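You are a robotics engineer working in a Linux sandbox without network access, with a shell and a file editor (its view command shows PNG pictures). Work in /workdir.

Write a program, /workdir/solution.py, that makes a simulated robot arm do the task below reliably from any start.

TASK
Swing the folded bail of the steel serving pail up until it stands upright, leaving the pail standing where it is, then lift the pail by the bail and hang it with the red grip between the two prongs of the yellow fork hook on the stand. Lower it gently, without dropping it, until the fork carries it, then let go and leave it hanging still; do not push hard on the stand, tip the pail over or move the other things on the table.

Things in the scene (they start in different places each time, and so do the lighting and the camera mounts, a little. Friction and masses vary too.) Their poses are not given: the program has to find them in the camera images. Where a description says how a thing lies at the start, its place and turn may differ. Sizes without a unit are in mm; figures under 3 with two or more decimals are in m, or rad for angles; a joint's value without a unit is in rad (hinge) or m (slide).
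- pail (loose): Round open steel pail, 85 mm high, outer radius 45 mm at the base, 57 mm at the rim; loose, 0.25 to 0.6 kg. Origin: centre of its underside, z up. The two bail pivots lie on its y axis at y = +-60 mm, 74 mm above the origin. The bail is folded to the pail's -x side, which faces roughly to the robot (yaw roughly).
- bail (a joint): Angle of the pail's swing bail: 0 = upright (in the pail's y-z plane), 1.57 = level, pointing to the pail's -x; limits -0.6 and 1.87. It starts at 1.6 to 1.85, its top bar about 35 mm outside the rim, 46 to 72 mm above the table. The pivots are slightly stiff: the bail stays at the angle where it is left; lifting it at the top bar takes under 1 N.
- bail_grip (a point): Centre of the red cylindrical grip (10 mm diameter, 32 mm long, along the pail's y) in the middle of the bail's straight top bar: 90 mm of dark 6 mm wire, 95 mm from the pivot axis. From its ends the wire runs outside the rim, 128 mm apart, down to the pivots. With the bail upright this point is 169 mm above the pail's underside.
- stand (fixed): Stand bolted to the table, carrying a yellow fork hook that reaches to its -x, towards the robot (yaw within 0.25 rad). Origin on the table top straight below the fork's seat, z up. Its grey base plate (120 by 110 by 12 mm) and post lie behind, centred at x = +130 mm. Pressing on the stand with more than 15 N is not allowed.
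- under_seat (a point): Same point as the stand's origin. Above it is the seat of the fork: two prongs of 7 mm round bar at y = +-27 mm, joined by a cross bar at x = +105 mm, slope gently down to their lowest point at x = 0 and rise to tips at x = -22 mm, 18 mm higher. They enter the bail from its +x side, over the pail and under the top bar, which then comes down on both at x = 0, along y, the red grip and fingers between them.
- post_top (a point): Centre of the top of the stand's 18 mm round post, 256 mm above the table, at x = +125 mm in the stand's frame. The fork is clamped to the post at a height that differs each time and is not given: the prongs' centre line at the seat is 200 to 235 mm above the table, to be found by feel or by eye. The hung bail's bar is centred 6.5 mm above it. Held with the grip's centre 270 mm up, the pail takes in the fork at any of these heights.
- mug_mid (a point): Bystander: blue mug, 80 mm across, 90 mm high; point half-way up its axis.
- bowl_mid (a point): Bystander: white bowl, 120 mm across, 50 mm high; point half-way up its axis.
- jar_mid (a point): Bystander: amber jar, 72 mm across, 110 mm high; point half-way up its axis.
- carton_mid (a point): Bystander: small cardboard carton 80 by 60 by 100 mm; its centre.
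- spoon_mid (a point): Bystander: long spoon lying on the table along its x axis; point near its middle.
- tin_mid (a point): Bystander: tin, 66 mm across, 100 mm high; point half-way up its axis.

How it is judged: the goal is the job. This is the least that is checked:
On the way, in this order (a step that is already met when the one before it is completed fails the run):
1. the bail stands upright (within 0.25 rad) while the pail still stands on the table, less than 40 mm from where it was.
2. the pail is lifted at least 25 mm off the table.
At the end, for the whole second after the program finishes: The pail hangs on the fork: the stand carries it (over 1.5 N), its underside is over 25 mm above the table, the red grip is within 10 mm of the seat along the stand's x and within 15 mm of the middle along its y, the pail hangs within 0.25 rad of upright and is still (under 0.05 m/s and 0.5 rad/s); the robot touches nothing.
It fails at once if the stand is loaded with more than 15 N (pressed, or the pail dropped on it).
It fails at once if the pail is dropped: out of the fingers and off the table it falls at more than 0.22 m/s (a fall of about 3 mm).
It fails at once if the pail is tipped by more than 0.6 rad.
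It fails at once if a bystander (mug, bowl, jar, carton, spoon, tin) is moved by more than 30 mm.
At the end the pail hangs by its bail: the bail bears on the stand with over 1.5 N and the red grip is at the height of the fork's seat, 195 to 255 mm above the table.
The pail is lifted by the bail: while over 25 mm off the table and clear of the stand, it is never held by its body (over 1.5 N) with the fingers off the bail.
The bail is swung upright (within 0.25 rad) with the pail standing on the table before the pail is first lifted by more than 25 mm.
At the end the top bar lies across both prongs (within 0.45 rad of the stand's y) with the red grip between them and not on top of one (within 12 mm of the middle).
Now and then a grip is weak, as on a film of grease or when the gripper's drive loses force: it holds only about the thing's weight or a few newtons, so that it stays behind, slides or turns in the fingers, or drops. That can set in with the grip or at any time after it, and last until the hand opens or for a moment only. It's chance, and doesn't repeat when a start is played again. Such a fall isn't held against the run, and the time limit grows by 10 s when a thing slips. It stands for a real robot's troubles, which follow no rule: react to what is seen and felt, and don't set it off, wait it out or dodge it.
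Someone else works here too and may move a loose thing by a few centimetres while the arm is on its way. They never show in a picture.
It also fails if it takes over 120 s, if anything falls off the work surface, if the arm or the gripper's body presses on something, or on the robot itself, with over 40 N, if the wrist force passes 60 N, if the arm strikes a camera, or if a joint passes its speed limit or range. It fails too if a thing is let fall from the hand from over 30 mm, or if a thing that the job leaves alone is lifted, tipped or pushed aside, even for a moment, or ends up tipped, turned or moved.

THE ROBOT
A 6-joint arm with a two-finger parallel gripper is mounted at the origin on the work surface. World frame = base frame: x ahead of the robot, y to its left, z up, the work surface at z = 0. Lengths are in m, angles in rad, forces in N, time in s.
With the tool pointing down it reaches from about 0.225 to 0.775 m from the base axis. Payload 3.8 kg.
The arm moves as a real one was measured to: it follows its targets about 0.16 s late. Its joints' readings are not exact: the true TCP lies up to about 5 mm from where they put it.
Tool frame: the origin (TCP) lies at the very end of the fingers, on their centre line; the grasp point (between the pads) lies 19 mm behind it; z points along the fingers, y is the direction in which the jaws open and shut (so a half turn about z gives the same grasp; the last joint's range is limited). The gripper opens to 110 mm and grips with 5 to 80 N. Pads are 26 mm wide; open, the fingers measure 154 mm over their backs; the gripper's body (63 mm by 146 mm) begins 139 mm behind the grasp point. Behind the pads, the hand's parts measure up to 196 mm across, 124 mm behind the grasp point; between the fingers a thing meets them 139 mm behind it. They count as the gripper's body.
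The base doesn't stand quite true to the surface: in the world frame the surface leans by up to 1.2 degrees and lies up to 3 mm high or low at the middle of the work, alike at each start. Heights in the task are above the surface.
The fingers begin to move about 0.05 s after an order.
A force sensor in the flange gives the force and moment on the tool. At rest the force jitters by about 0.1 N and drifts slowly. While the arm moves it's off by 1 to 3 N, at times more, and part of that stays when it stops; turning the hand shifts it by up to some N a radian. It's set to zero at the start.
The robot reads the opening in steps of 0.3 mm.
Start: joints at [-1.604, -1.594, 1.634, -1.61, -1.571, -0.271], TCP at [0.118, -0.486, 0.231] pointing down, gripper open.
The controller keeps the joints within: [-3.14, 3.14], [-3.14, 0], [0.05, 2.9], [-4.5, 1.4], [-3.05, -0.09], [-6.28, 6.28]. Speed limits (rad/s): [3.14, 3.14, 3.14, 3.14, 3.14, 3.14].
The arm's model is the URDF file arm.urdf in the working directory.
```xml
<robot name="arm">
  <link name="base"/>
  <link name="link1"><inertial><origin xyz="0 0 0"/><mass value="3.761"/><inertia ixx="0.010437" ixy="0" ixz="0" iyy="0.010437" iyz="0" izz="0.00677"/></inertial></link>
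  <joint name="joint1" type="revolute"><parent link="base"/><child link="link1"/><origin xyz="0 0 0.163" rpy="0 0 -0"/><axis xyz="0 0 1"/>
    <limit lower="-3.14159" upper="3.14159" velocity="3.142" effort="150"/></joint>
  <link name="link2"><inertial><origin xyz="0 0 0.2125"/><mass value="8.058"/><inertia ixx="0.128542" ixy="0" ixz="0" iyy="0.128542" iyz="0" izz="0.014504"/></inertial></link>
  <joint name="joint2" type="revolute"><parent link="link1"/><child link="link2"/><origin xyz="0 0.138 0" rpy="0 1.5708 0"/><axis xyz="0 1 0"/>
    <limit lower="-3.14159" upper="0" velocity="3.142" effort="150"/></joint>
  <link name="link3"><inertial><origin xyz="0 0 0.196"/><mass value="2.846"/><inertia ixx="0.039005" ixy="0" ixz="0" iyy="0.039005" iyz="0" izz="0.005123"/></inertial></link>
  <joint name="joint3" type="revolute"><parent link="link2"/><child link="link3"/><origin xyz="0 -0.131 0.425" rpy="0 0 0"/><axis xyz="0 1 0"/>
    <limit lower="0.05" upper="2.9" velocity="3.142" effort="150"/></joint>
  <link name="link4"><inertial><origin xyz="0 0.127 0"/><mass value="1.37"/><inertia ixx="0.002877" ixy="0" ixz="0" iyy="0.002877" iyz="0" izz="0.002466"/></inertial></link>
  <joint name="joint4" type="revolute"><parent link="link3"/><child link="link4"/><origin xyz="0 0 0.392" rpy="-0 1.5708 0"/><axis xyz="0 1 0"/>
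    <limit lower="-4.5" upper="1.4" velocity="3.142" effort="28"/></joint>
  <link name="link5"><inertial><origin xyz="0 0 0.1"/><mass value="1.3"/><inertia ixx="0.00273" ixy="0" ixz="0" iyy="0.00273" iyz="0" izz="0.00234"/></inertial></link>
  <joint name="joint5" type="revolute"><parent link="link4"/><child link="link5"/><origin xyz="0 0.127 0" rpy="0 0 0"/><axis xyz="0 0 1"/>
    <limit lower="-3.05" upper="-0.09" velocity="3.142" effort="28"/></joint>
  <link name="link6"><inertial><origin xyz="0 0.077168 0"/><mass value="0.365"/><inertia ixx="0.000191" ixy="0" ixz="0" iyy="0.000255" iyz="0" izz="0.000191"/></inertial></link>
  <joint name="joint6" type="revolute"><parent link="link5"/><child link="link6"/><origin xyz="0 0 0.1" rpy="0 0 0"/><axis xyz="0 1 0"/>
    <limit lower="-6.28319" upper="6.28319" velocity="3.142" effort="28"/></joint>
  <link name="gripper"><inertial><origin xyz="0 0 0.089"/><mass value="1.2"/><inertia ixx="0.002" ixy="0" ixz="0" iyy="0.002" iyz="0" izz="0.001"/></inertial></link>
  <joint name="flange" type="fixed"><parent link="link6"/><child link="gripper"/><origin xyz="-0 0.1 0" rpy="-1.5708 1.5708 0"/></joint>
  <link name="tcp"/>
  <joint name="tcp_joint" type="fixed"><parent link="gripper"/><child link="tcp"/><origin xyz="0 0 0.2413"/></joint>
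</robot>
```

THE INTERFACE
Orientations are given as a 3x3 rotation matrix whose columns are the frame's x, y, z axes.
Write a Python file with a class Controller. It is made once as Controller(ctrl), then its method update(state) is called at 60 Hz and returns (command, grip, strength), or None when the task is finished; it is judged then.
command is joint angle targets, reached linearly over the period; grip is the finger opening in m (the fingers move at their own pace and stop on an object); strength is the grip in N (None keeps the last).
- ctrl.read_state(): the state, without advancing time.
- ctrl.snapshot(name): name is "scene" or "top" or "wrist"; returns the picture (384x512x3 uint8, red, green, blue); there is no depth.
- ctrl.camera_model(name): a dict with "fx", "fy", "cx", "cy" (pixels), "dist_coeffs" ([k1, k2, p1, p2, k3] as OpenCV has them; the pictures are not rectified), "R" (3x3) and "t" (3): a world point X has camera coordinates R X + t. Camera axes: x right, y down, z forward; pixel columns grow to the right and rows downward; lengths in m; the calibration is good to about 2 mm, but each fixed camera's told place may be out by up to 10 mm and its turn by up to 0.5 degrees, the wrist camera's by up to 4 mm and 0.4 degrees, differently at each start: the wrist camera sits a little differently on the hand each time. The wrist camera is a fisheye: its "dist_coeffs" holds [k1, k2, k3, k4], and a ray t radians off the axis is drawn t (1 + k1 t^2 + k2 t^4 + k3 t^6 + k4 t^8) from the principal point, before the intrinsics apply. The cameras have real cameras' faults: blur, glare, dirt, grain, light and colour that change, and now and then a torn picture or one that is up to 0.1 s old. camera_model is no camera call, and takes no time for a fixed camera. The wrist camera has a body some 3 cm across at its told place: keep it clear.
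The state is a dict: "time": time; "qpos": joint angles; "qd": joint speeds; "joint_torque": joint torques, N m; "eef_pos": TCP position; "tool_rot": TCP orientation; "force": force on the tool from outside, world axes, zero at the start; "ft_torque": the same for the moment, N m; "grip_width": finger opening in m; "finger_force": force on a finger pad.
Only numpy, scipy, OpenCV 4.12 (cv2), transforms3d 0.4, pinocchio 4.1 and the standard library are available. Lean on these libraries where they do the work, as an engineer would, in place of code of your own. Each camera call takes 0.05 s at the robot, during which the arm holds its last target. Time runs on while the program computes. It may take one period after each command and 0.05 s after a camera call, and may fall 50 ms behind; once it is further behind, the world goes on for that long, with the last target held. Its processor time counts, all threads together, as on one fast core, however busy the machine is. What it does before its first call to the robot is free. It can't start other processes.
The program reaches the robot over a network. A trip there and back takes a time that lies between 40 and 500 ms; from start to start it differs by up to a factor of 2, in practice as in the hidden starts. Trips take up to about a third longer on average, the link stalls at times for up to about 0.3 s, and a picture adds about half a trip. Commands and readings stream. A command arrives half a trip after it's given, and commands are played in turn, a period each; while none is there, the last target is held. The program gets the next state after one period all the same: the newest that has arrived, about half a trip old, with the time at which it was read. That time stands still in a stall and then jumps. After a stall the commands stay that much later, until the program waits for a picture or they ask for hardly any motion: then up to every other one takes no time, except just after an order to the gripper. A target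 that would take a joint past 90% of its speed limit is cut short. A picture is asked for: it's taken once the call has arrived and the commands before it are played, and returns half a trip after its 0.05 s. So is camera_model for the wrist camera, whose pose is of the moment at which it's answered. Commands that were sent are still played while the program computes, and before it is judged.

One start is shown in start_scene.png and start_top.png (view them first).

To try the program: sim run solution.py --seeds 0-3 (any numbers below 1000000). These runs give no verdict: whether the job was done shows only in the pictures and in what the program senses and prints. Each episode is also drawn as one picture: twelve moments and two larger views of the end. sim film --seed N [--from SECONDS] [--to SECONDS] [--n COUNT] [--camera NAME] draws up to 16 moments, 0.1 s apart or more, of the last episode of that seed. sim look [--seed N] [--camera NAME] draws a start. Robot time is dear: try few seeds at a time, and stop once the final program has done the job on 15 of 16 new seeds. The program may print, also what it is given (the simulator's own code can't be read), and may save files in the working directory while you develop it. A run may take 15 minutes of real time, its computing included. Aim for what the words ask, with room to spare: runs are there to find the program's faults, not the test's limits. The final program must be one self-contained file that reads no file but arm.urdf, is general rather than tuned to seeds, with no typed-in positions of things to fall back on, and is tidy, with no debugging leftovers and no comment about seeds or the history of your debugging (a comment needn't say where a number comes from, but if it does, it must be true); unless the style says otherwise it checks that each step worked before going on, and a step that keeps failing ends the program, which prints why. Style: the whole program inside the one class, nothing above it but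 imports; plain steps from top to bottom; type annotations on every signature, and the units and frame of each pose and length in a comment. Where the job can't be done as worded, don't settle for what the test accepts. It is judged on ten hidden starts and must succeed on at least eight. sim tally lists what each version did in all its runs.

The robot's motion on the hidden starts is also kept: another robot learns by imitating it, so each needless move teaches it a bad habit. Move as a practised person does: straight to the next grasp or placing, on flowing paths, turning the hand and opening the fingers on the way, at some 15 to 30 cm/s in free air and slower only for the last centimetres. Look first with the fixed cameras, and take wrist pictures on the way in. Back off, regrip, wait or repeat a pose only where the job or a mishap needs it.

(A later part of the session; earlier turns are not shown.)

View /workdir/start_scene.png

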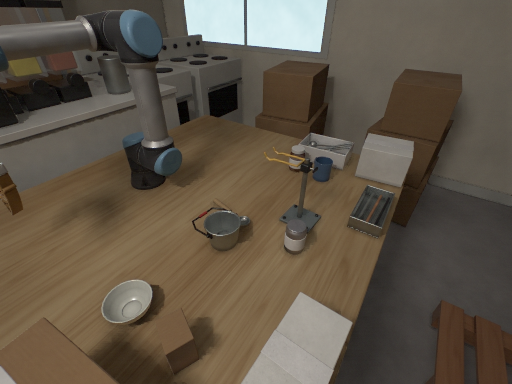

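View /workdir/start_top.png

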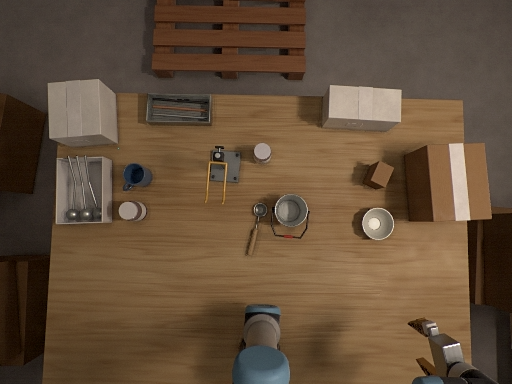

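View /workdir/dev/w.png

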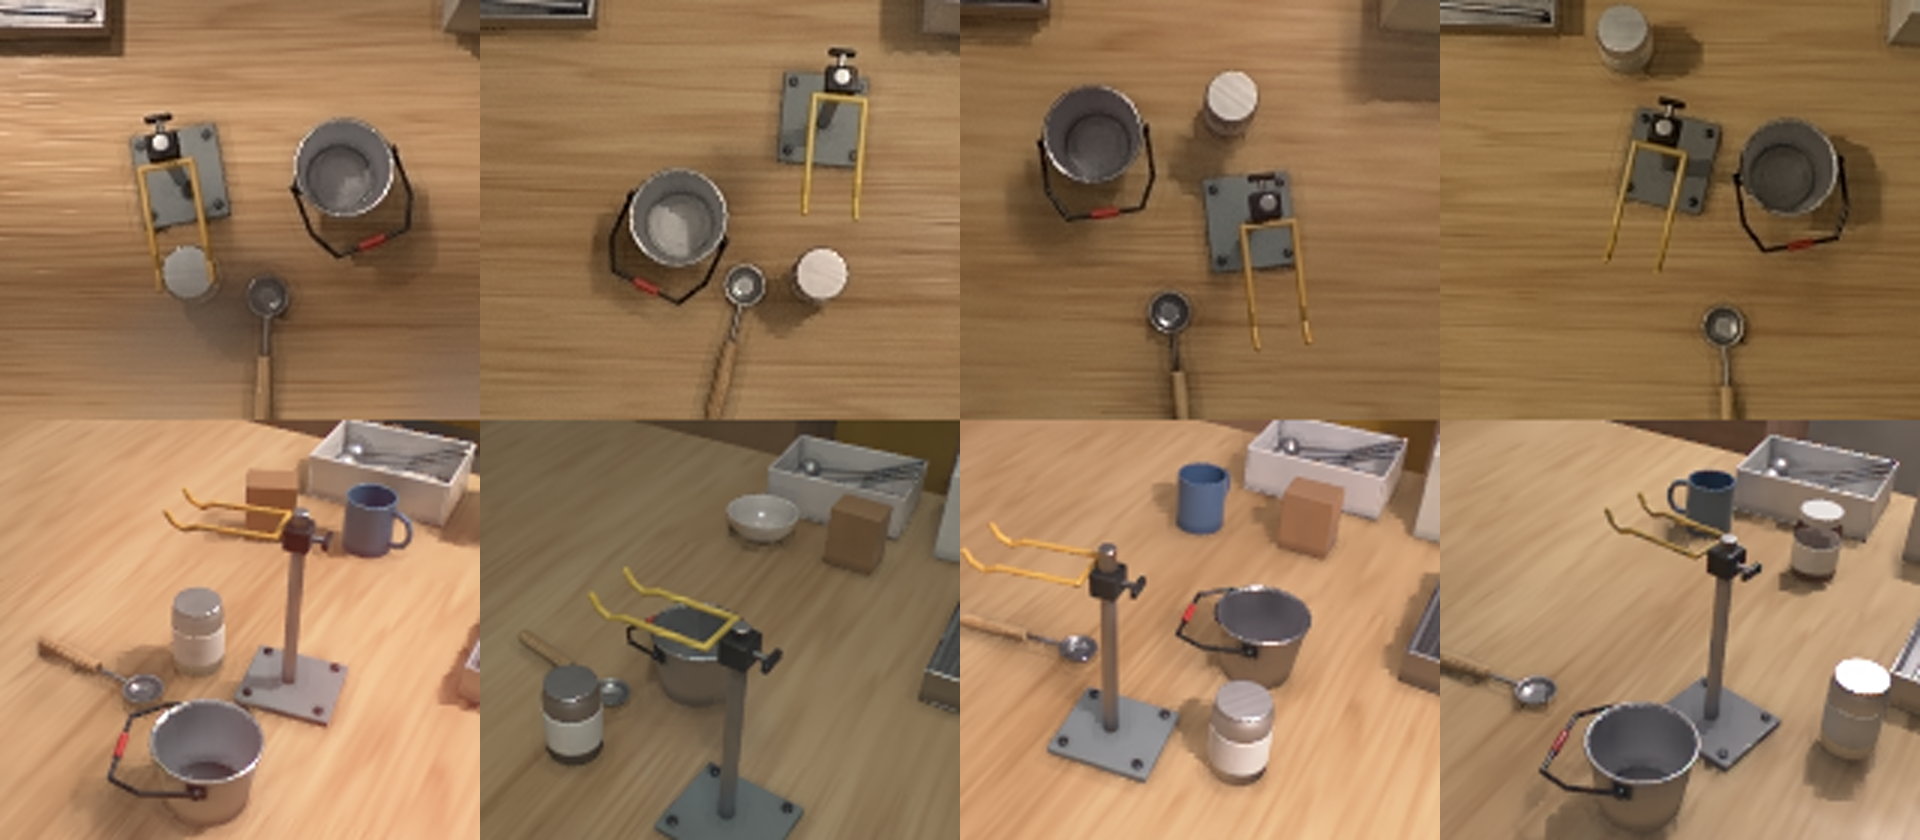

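```bash
cd /workdir; cat > dev/vis.py <<'E'
import numpy as np, cv2, time
from scipy.spatial.transform import Rotation as Rot
def rz(a): c,s=np.cos(a),np.sin(a); return np.array([[c,-s,0],[s,c,0],[0,0,1.]])
def project(cam,P):
    X=P@cam['R'].T+cam['t']; k=cam['dist_coeffs']
    if len(k)==4:
        r=np.hypot(X[...,0],X[...,1])+1e-9; t=np.arctan2(r,X[...,2]); t2=t*t
        g=t*(1+t2*(k[0]+t2*(k[1]+t2*(k[2]+t2*k[3]))))/r; u,v=X[...,0]*g,X[...,1]*g
    else:
        x,y=X[...,0]/X[...,2],X[...,1]/X[...,2]; r2=x*x+y*y; g=1+r2*(k[0]+r2*(k[1]+r2*k[4]))
        u=x*g+2*k[2]*x*y+k[3]*(r2+2*x*x); v=y*g+k[2]*(r2+2*y*y)+2*k[3]*x*y
    return np.stack([cam['fx']*u+cam['cx'],cam['fy']*v+cam['cy']],-1)
def feats(img):
    l=np.log(img.astype(np.float32)+20); r,g,b=l[...,0],l[...,1],l[...,2]
    return dict(dark=-(r+g+b)/3,red=r-g,yellow=g-b,grey=b-r)
def ridge(f,w):
    d=cv2.GaussianBlur(f,(0,0),max(.35*w,.6))-cv2.GaussianBlur(f,(0,0),max(1.1*w,1.8))
    return np.tanh(d/(4*np.median(np.abs(d[::3,::3]))+.02))
def line(pts,step):
    pts=np.array(pts,float);o=[]
    for a,b in zip(pts[:-1],pts[1:]):
        n=max(1,round(np.linalg.norm(b-a)/step)); o+=[a+(b-a)*(i+.5)/n for i in range(n)]
    return np.array(o)
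def bail_pts(ang,step=.008):
    def f(yh): 
        p=line(yh,step); return np.c_[-np.sin(ang)*p[:,1],p[:,0],.074+np.cos(ang)*p[:,1]]
    side=[(.064,.01),(.064,.057),(.045,.095),(.018,.095)]
    w=f(side)
    return [('dark',np.r_[w,w*[1,-1,1]],1.),('red',f([(-.014,.095),(.014,.095)]),.6)]
def fork_pts(h,step=.008):
    p=line([(-.022,.027,.018),(0,.027,0),(.02,.027,.004),(.105,.027,.008),(.105,0,.008)],step)+[0,0,h]
    return [('yellow',np.r_[p,p*[1,-1,1]],1.)]
def search(cam,maps,models,yaws,lo,hi,cell):
    pad=int(.135/cell); n=np.ceil((np.array(hi)-lo)/cell).astype(int)
    gx,gy=np.meshgrid(lo[0]+cell*np.arange(-pad,n[0]+pad),lo[1]+cell*np.arange(-pad,n[1]+pad),indexing='ij')
    cache={};uvs={};res=[]
    for mi,m in enumerate(models):
      for yaw in yaws:
        S=np.zeros(n,np.float32)
        for ch,P,w in m:
            A=np.zeros(n,np.float32)
            for p in P@rz(yaw).T:
                lv=round(p[2]/.01)
                if lv not in uvs: uvs[lv]=project(cam,np.stack([gx,gy,0*gx+lv*.01],-1)).astype(np.float32)
                if (ch,lv) not in cache: cache[ch,lv]=cv2.remap(maps[ch],uvs[lv],None,cv2.INTER_LINEAR)
                i,j=pad+round(p[0]/cell),pad+round(p[1]/cell)
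                A+=cache[ch,lv][i:i+n[0],j:j+n[1]]
            S+=A*(w/len(P))
        res.append((S,mi,yaw))
    k=np.argmax([r[0].max() for r in res]);S,mi,yaw=res[k];ij=np.unravel_index(S.argmax(),S.shape)
    M=np.max([r[0] for r in res],0); c=int(.04/cell); M[max(0,ij[0]-c):ij[0]+c,max(0,ij[1]-c):ij[1]+c]=-1
    return np.array(lo)+cell*np.array(ij),yaw,mi,S.max(),M.max()
def coarse(img,cam):
    F=feats(img); maps={k:ridge(F[k],2.) for k in F}
    a=search(cam,maps,[bail_pts(1.72)],np.arange(-.7,.71,.07),(.3,-.42),(.8,.42),.003)
    b=search(cam,maps,[fork_pts(.218)],np.arange(-.3,.31,.04),(.3,-.42),(.8,.42),.003)
    return a,b
if __name__=='__main__':
    import pickle;cam=pickle.load(open('data/probe0.pkl','rb'))['top_m']
    for s in range(48):
        img=cv2.imread(f'looks/top_{s}.png')[...,::-1];t=time.time();a,b=coarse(img,cam)
        print(s,a[0].round(3),np.round(a[1:],2),b[0].round(3),np.round(b[1:],2),round(time.time()-t,2))
E
python3 dev/vis.py
```

```text
0 [0.651 0.126] [-0.49  0.    1.49  1.14] [ 0.549 -0.075] [0.1  0.   0.97 0.63] 0.08
1 [ 0.624 -0.246] [0.35 0.   1.46 1.02] [0.534 0.273] [-0.02  0.    0.97  0.64] 0.08
2 [0.648 0.129] [-0.35  0.    1.34  0.86] [ 0.552 -0.258] [-0.3   0.    0.69  0.48] 0.06
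3 [ 0.642 -0.264] [0.07 0.   1.45 0.87] [0.579 0.129] [-0.22  0.    0.92  0.6 ] 0.08
4 [0.624 0.21 ] [-0.35  0.    1.34  0.73] [ 0.555 -0.09 ] [-0.22  0.    0.92  0.54] 0.07
5 [ 0.594 -0.189] [-0.28  0.    1.48  0.72] [0.588 0.15 ] [-0.22  0.    0.99  0.68] 0.07
6 [0.51  0.111] [-0.07  0.    1.54  0.87] [ 0.588 -0.087] [-0.1   0.    0.81  0.52] 0.07
7 [ 0.6   -0.096] [-0.07  0.    1.54  0.81] [0.588 0.096] [0.1  0.   0.93 0.62] 0.07
8 [0.6   0.159] [0.07 0.   1.56 0.72] [ 0.642 -0.123] [-0.1   0.    0.96  0.68] 0.07
9 [ 0.696 -0.201] [0.07 0.   1.39 0.63] [0.564 0.219] [0.26 0.   0.71 0.46] 0.07
10 [0.603 0.15 ] [-0.35  0.    1.25  0.94] [ 0.537 -0.258] [0.1  0.   0.88 0.55] 0.07
11 [0.582 0.252] [-0.14  0.    1.36  0.86] [ 0.483 -0.279] [-0.18  0.    0.87  0.62] 0.07
12 [ 0.672 -0.087] [0.   0.   1.48 0.82] [0.534 0.312] [-0.22  0.    0.86  0.54] 0.07
13 [ 0.651 -0.144] [0.   0.   1.51 0.83] [0.561 0.21 ] [-0.22  0.    0.68  0.34] 0.07
14 [ 0.594 -0.135] [0.35 0.   1.56 0.75] [0.591 0.249] [0.06 0.   0.9  0.58] 0.07
15 [0.612 0.054] [-0.49  0.    1.51  0.99] [ 0.615 -0.108] [-0.1   0.    0.94  0.63] 0.07
16 [ 0.516 -0.108] [0.14 0.   1.48 0.69] [0.492 0.255] [0.18 0.   0.7  0.46] 0.07
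17 [0.54 0.09] [-0.21  0.    1.54  1.1 ] [ 0.558 -0.18 ] [0.02 0.   0.96 0.64] 0.07
18 [ 0.597 -0.267] [-0.63  0.    1.55  0.77] [0.609 0.216] [0.02 0.   0.85 0.65] 0.06
19 [ 0.597 -0.147] [-0.35  0.    1.53  1.04] [0.498 0.216] [-0.02  0.    0.89  0.57] 0.06
20 [ 0.582 -0.18 ] [-0.14  0.    1.48  1.01] [0.564 0.072] [0.22 0.   0.93 0.58] 0.06
21 [0.606 0.279] [-0.21  0.    1.48  0.77] [ 0.504 -0.258] [-0.14  0.    0.89  0.57] 0.06
22 [ 0.666 -0.117] [0.35 0.   1.53 0.76] [0.543 0.066] [0.18 0.   0.96 0.6 ] 0.06
23 [0.567 0.165] [-0.35  0.    1.51  1.15] [ 0.618 -0.048] [-0.18  0.    0.93  0.57] 0.06
24 [ 0.669 -0.12 ] [0.14 0.   1.44 0.73] [0.564 0.051] [-0.26  0.    0.88  0.54] 0.06
25 [0.603 0.075] [-0.14  0.    1.44  0.99] [ 0.552 -0.276] [0.18 0.   0.82 0.52] 0.06
26 [0.579 0.216] [0.35 0.   1.52 0.91] [ 0.54  -0.117] [-0.22  0.    0.89  0.64] 0.07
27 [ 0.624 -0.105] [0.07 0.   1.32 1.22] [0.567 0.042] [-0.22  0.    0.91  0.53] 0.06
28 [0.672 0.183] [-0.49  0.    1.47  1.08] [ 0.462 -0.159] [0.22 0.   0.92 0.63] 0.06
29 [0.588 0.189] [0.   0.   1.5  1.02] [ 0.525 -0.129] [-0.06  0.    0.91  0.63] 0.06
30 [0.612 0.213] [0.07 0.   1.53 0.94] [ 0.549 -0.051] [-0.18  0.    0.94  0.53] 0.06
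31 [ 0.519 -0.075] [0.21 0.   1.41 0.66] [0.621 0.048] [-0.22  0.    0.81  0.53] 0.06
32 [ 0.6   -0.129] [-0.21  0.    1.36  0.94] [0.606 0.15 ] [0.14 0.   0.89 0.64] 0.06
33 [ 0.675 -0.168] [-0.07  0.    1.47  0.77] [0.57  0.279] [0.02 0.   0.92 0.61] 0.06
34 [0.48 0.27] [0.35 0.   1.51 0.76] [ 0.57  -0.156] [0.18 0.   0.95 0.59] 0.06
35 [ 0.591 -0.138] [0.42 0.   1.42 0.85] [0.621 0.075] [0.22 0.   0.87 0.63] 0.06
36 [0.576 0.186] [-0.07  0.    1.52  1.07] [ 0.618 -0.117] [0.18 0.   0.89 0.64] 0.06
37 [ 0.657 -0.279] [0.   0.   1.53 1.13] [0.594 0.237] [-0.18  0.    0.92  0.6 ] 0.06
38 [0.609 0.066] [0.   0.   1.56 0.82] [ 0.666 -0.135] [-0.06  0.    0.94  0.65] 0.06
39 [ 0.642 -0.261] [-0.28  0.    1.36  0.75] [0.576 0.111] [-0.14  0.    0.75  0.53] 0.06
40 [ 0.576 -0.273] [-0.49  0.    1.5   1.01] [0.552 0.123] [-0.06  0.    0.91  0.65] 0.06
41 [0.726 0.075] [0.   0.   1.44 0.71] [ 0.63  -0.216] [0.02 0.   0.91 0.67] 0.06
42 [0.708 0.138] [0.14 0.   1.52 0.93] [ 0.48  -0.072] [0.1  0.   0.92 0.65] 0.06
43 [0.66  0.039] [0.14 0.   1.47 0.7 ] [ 0.531 -0.198] [-0.14  0.    0.94  0.59] 0.06
44 [0.504 0.273] [0.7  0.   1.46 0.94] [ 0.546 -0.189] [-0.06  0.    0.89  0.59] 0.06
45 [0.597 0.207] [0.28 0.   1.54 0.83] [ 0.51  -0.072] [0.06 0.   0.87 0.5 ] 0.06
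46 [0.588 0.189] [0.28 0.   1.52 0.67] [ 0.597 -0.312] [0.14 0.   0.83 0.61] 0.06
47 [0.537 0.072] [-0.35  0.    1.55  0.86] [ 0.561 -0.174] [0.18 0.   0.9  0.61] 0.06
```

```bash
cd /workdir; (sed '/^if __name__/,$d' dev/vis.py; cat <<'E'
import pinocchio as pin, pickle, os
class Controller:
    def __init__(s, ctrl):
        s.c=ctrl; s.m=pin.buildModelFromUrdf('arm.urdf'); s.d=s.m.createData(); s.f=s.m.getFrameId('tcp')
        s.st=ctrl.read_state(); s.q=s.st['qpos'].copy(); s.g=s.run(); s.w=.11; s.log=[]
        R=s.st['tool_rot']; s.pose=np.r_[s.st['eef_pos'],np.arctan2(R[1,1],R[0,1]),0]; s.side=1
    def ik(s,p):
        y=np.array([1.,0,0]);z=np.array([0,0,-1.]);R=rz(p[3])@np.c_[np.cross(y,z),y,z]
        R=R@Rot.from_rotvec([p[4],0,0]).as_matrix()
        for i in range(4):
            J=pin.computeFrameJacobian(s.m,s.d,s.q,s.f,pin.LOCAL_WORLD_ALIGNED); pin.framesForwardKinematics(s.m,s.d,s.q);T=s.d.oMf[s.f]
            s.q=s.q+np.linalg.solve(J,np.r_[p[:3]-T.translation,pin.log3(R@T.rotation.T)])
    def go(s,*ws):
        P=[s.pose]+[np.array(w,float) for w in ws];T=[0]
        for a,b in zip(P[:-1],P[1:]): T.append(T[-1]+max(np.linalg.norm(b[:3]-a[:3])/.25,abs(b[3]-a[3])/1.2,.1))
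        t=np.arange(-.5,T[-1]+.8,1/60);k=np.hanning(31);k/=k.sum()
        for p in np.array([np.convolve(np.interp(t,T,c),k,'valid') for c in np.array(P).T]).T:
            s.ik(p);s.pose=p;yield
    def pic(s,n):
        im=s.c.snapshot(n);st=s.c.read_state();m=s.c.camera_model(n);s.log.append((n,im,m,st));return im,m
    def run(s):
        im,m=s.pic('top');s.pic('scene');s.pic('wrist')
        a,b=coarse(im,m);print(a,b)
        g=np.r_[a[0],0]+rz(a[1])@[-.095,0,0]; f=np.r_[b[0],0]
        flip=0 if g[1]<f[1] else -np.pi
        s.w=.03
        yield from s.go([.3,-.3,.33,flip/2,0],[g[0],g[1],.33,a[1]+flip,0],[g[0],g[1],.2,a[1]+flip,0]);s.pic('wrist')
        yield from s.go([g[0],g[1],.11,a[1]+flip,.2*(1 if flip else -1)]);s.pic('wrist')
        yield from s.go([g[0]+.08,g[1],.13,a[1]+flip,0]);s.pic('wrist')
        s.w=.01
        p=f+rz(b[1])@[-.1,0,.27]
        yield from s.go([g[0],g[1],.32,a[1]+flip,0],[p[0],p[1],.32,b[1]+flip,0],[*p,b[1]+flip,0]);s.pic('wrist')
        p=f+rz(b[1])@[-.0,0,.29]
        yield from s.go([*p,b[1]+flip,0]);s.pic('wrist')
        p=f+rz(b[1])@[.03,-.11 if flip==0 else .11,.22]
        yield from s.go([p[0],p[1],.3,b[1]+flip,0]);s.pic('wrist')
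        pickle.dump((a,b,s.log),open(f'/workdir/data/views{len(os.listdir("/workdir/data"))}.pkl','wb'))
    def update(s,st):
        s.st=st
        try: next(s.g)
        except StopIteration: return None
        return s.q,s.w,10
E
) > dev/probe2.py; sim run dev/probe2.py --seeds 4-5; ls data
python3 -c "
import cv2,numpy as np,pickle,glob
for k,f in enumerate(sorted(glob.glob('data/views*'))):
  a,b,L=pickle.load(open(f,'rb'))
  I=[cv2.resize(l[1][40:320,70:440,::-1],None,fx=1.7,fy=1.7,interpolation=cv2.INTER_CUBIC) for l in L[3:]]
  cv2.imwrite(f'dev/v{k}.png',np.vstack([np.hstack(I[:3]),np.hstack(I[3:])]))
  for n,im,m,st in L[2:]:
    C=-m['R'].T@m['t'];print(st['time'],st['tool_rot'].T@(C-st['eef_pos']), (st['tool_rot'].T@m['R'].T)[:,2],st['force'].round(2),st['grip_width'])
"
```

View /workdir/dev/v0.png

View /workdir/dev/v1.png

```text
seed 4: ran (21.86 s, 0.11 s of it while the program computed)
  peaks (forces smoothed over 0.04 s; joint_speed as a share of its limit): {'wrist_N': 2.05, 'joint_speed': 0.5}
  printed:
    (array([0.615, 0.237]), np.float64(-0.34999999999999964), 0, np.float32(1.5044369), np.float32(1.0689634)) (array([ 0.552, -0.075]), np.float64(-0.18000000000000005), 0, np.float32(0.9449655), np.float32(0.5672725))
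seed 5: ran (20.12 s, 0.08 s of it while the program computed)
  peaks (forces smoothed over 0.04 s; joint_speed as a share of its limit): {'wrist_N': 1.83, 'joint_speed': 0.37}
  printed:
    (array([ 0.576, -0.186]), np.float64(-0.2799999999999996), 0, np.float32(1.4721706), np.float32(0.7275078)) (array([0.576, 0.156]), np.float64(-0.22000000000000003), 0, np.float32(0.9865384), np.float32(0.672752))
seed 4 drawn, picture: /workdir/pics/film_3_4.png
seed 5 drawn, picture: /workdir/pics/film_3_5.png
2 run
probe0.pkl
views1.pkl
views2.pkl
1.55 [-0.07430089 -0.00470997 -0.22157263] [ 2.20713421e-01 -4.61026590e-04  9.75338594e-01] [0.1  0.19 0.35] 0.11046
5.9 [-0.07429901 -0.00471553 -0.22154935] [ 2.20708795e-01 -4.37810041e-04  9.75339652e-01] [ 2.85 -0.65  0.05] 0.029981999999999998
7.9417 [-0.07430061 -0.00471978 -0.2215649 ] [ 2.20710380e-01 -4.17924444e-04  9.75339302e-01] [ 0.83  0.5  -0.09] 0.029981999999999998
10.0583 [-0.07429679 -0.00468154 -0.22158484] [ 2.20709206e-01 -5.30145693e-04  9.75339513e-01] [ 2.5  -0.19 -0.43] 0.029981999999999998
14.1333 [-0.07430022 -0.0047164  -0.22155348] [ 2.20709990e-01 -4.47629700e-04  9.75339377e-01] [ 2.54  0.02 -0.02] 0.009994
16.2 [-0.0743006  -0.00469068 -0.22158225] [ 2.20720414e-01 -4.51049291e-04  9.75337016e-01] [ 1.58  0.28 -0.21] 0.009994
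18.2833 [-0.07432713 -0.00470444 -0.22157092] [ 2.20716282e-01 -4.78328248e-04  9.75337938e-01] [ 2.32  0.12 -0.43] 0.009994
1.35 [-0.07430472 -0.00471553 -0.22157355] [ 2.20713399e-01 -4.61037409e-04  9.75338599e-01] [-0.01 -0.09  0.05] 0.11046
7.65 [-0.07430444 -0.00472224 -0.22154688] [ 2.20701883e-01 -4.71940440e-04  9.75341200e-01] [10.31  3.53  0.02] 0.029981999999999998
9.7917 [-0.07430682 -0.00471598 -0.22157077] [ 2.20710520e-01 -4.76415022e-04  9.75339243e-01] [9.5  3.22 1.51] 0.029981999999999998
11.7833 [-0.07431629 -0.00473366 -0.22158615] [ 2.20707933e-01 -4.27209294e-04  9.75339851e-01] [ 9.88  3.25 -0.24] 0.029981999999999998
15.7333 [-0.07430328 -0.00471785 -0.22154286] [ 2.20713876e-01 -4.78737640e-04  9.75338483e-01] [9.99 4.17 0.32] 0.009994
17.95 [-0.074303   -0.00472421 -0.22157464] [ 2.20709984e-01 -4.64829847e-04  9.75339370e-01] [10.07  4.41  0.1 ] 0.009994
20.0833 [-0.07432151 -0.00472441 -0.22157363] [ 2.20709481e-01 -4.52350435e-04  9.75339490e-01] [9.74 4.15 0.01] 0.009994
```

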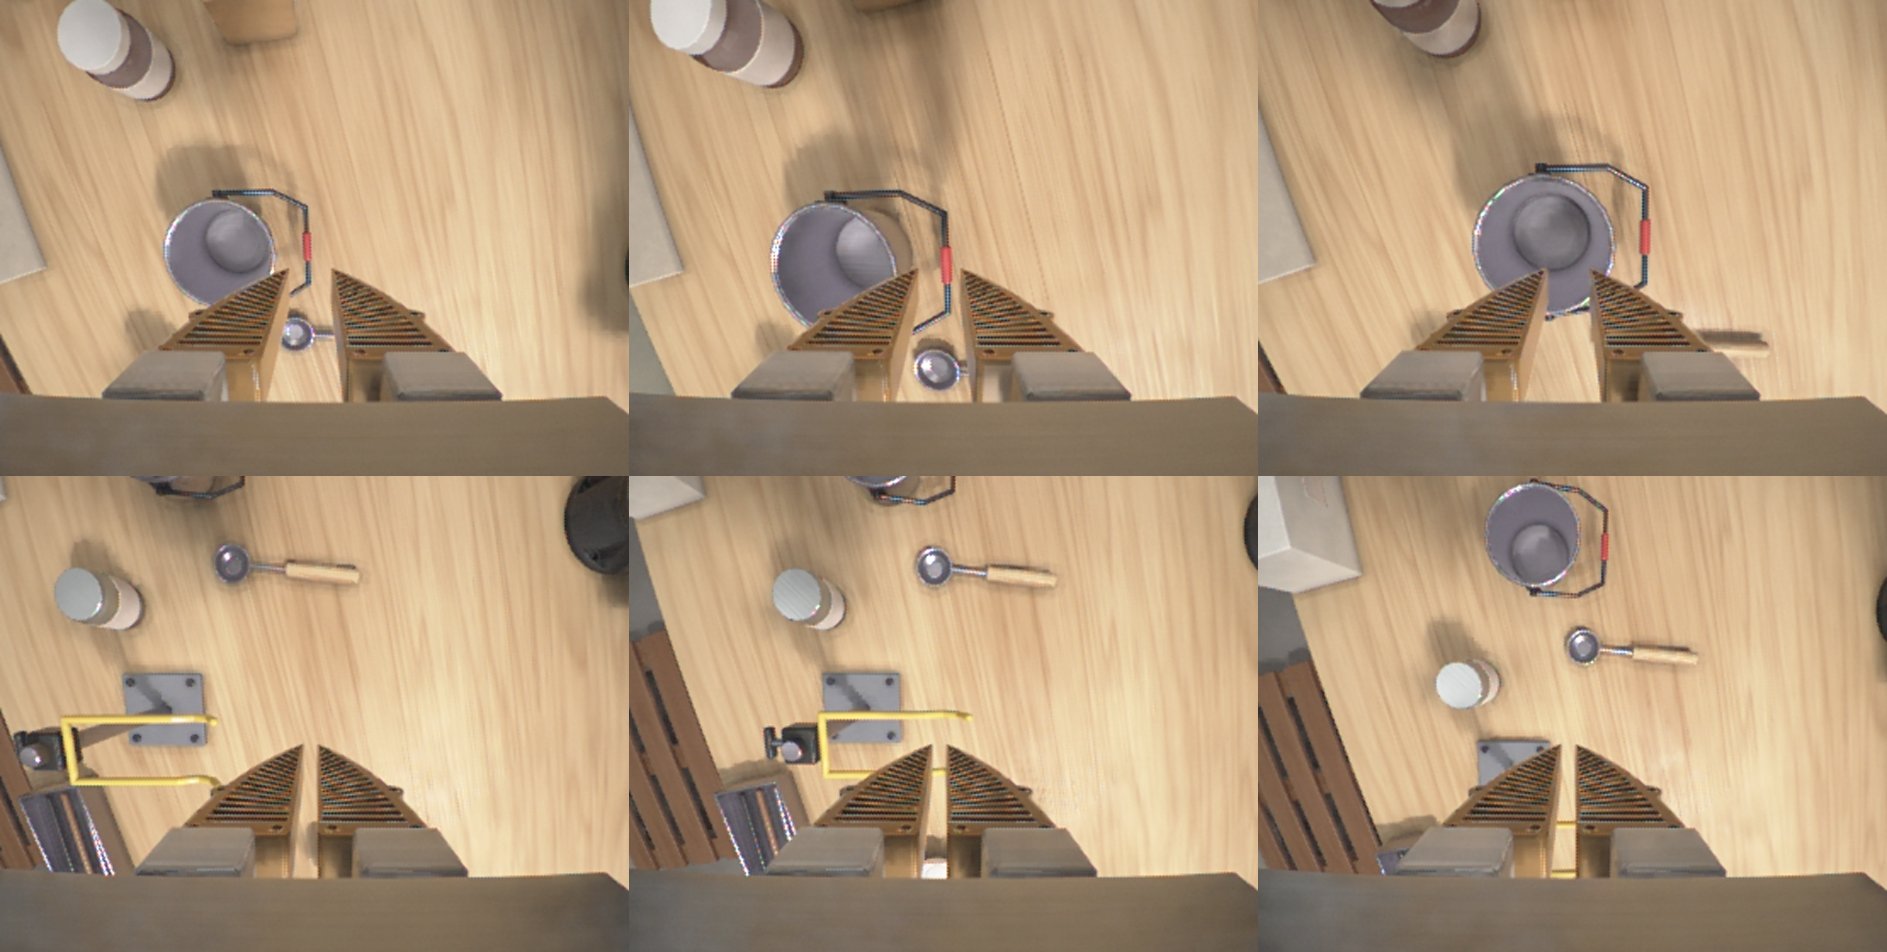

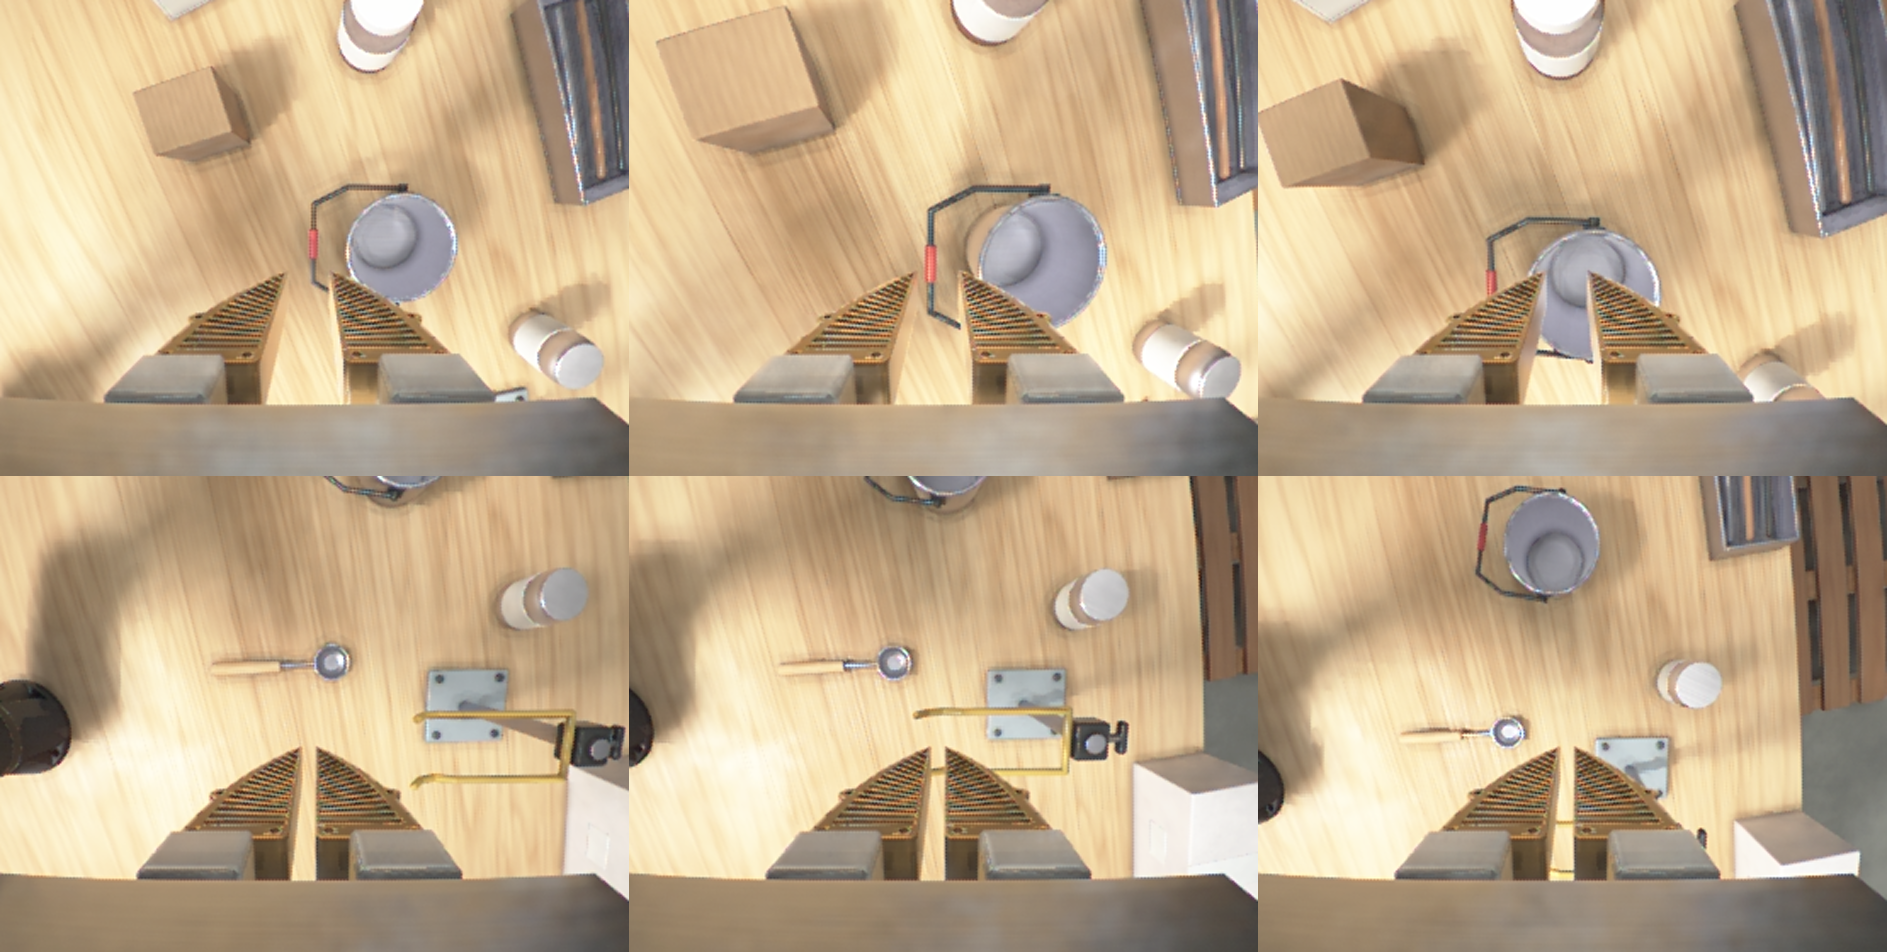

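```bash
cd /workdir; python3 -c "
import cv2,numpy as np,pickle,glob
A=pickle.load(open('data/views1.pkl','rb'))[2];B=pickle.load(open('data/views2.pkl','rb'))[2];P=pickle.load(open('data/probe0.pkl','rb'))
z=lambda im,r,c,h,w,f:cv2.resize(im[r:r+h,c:c+w,::-1],None,fx=f,fy=f,interpolation=cv2.INTER_CUBIC)
cv2.imwrite('dev/w.png',np.vstack([z(i,190,60,110,390,4.5) for i in [A[2][1],B[2][1],P['wrist']]]))
cv2.imwrite('dev/m.png',np.vstack([np.hstack([z(A[4][1],140,140,130,160,6),z(B[4][1],135,215,130,160,6)]),np.hstack([z(A[6][1],140,70,130,160,6),z(B[6][1],140,290,130,160,6)])]))
"
```

View /workdir/dev/w.png

View /workdir/dev/m.png

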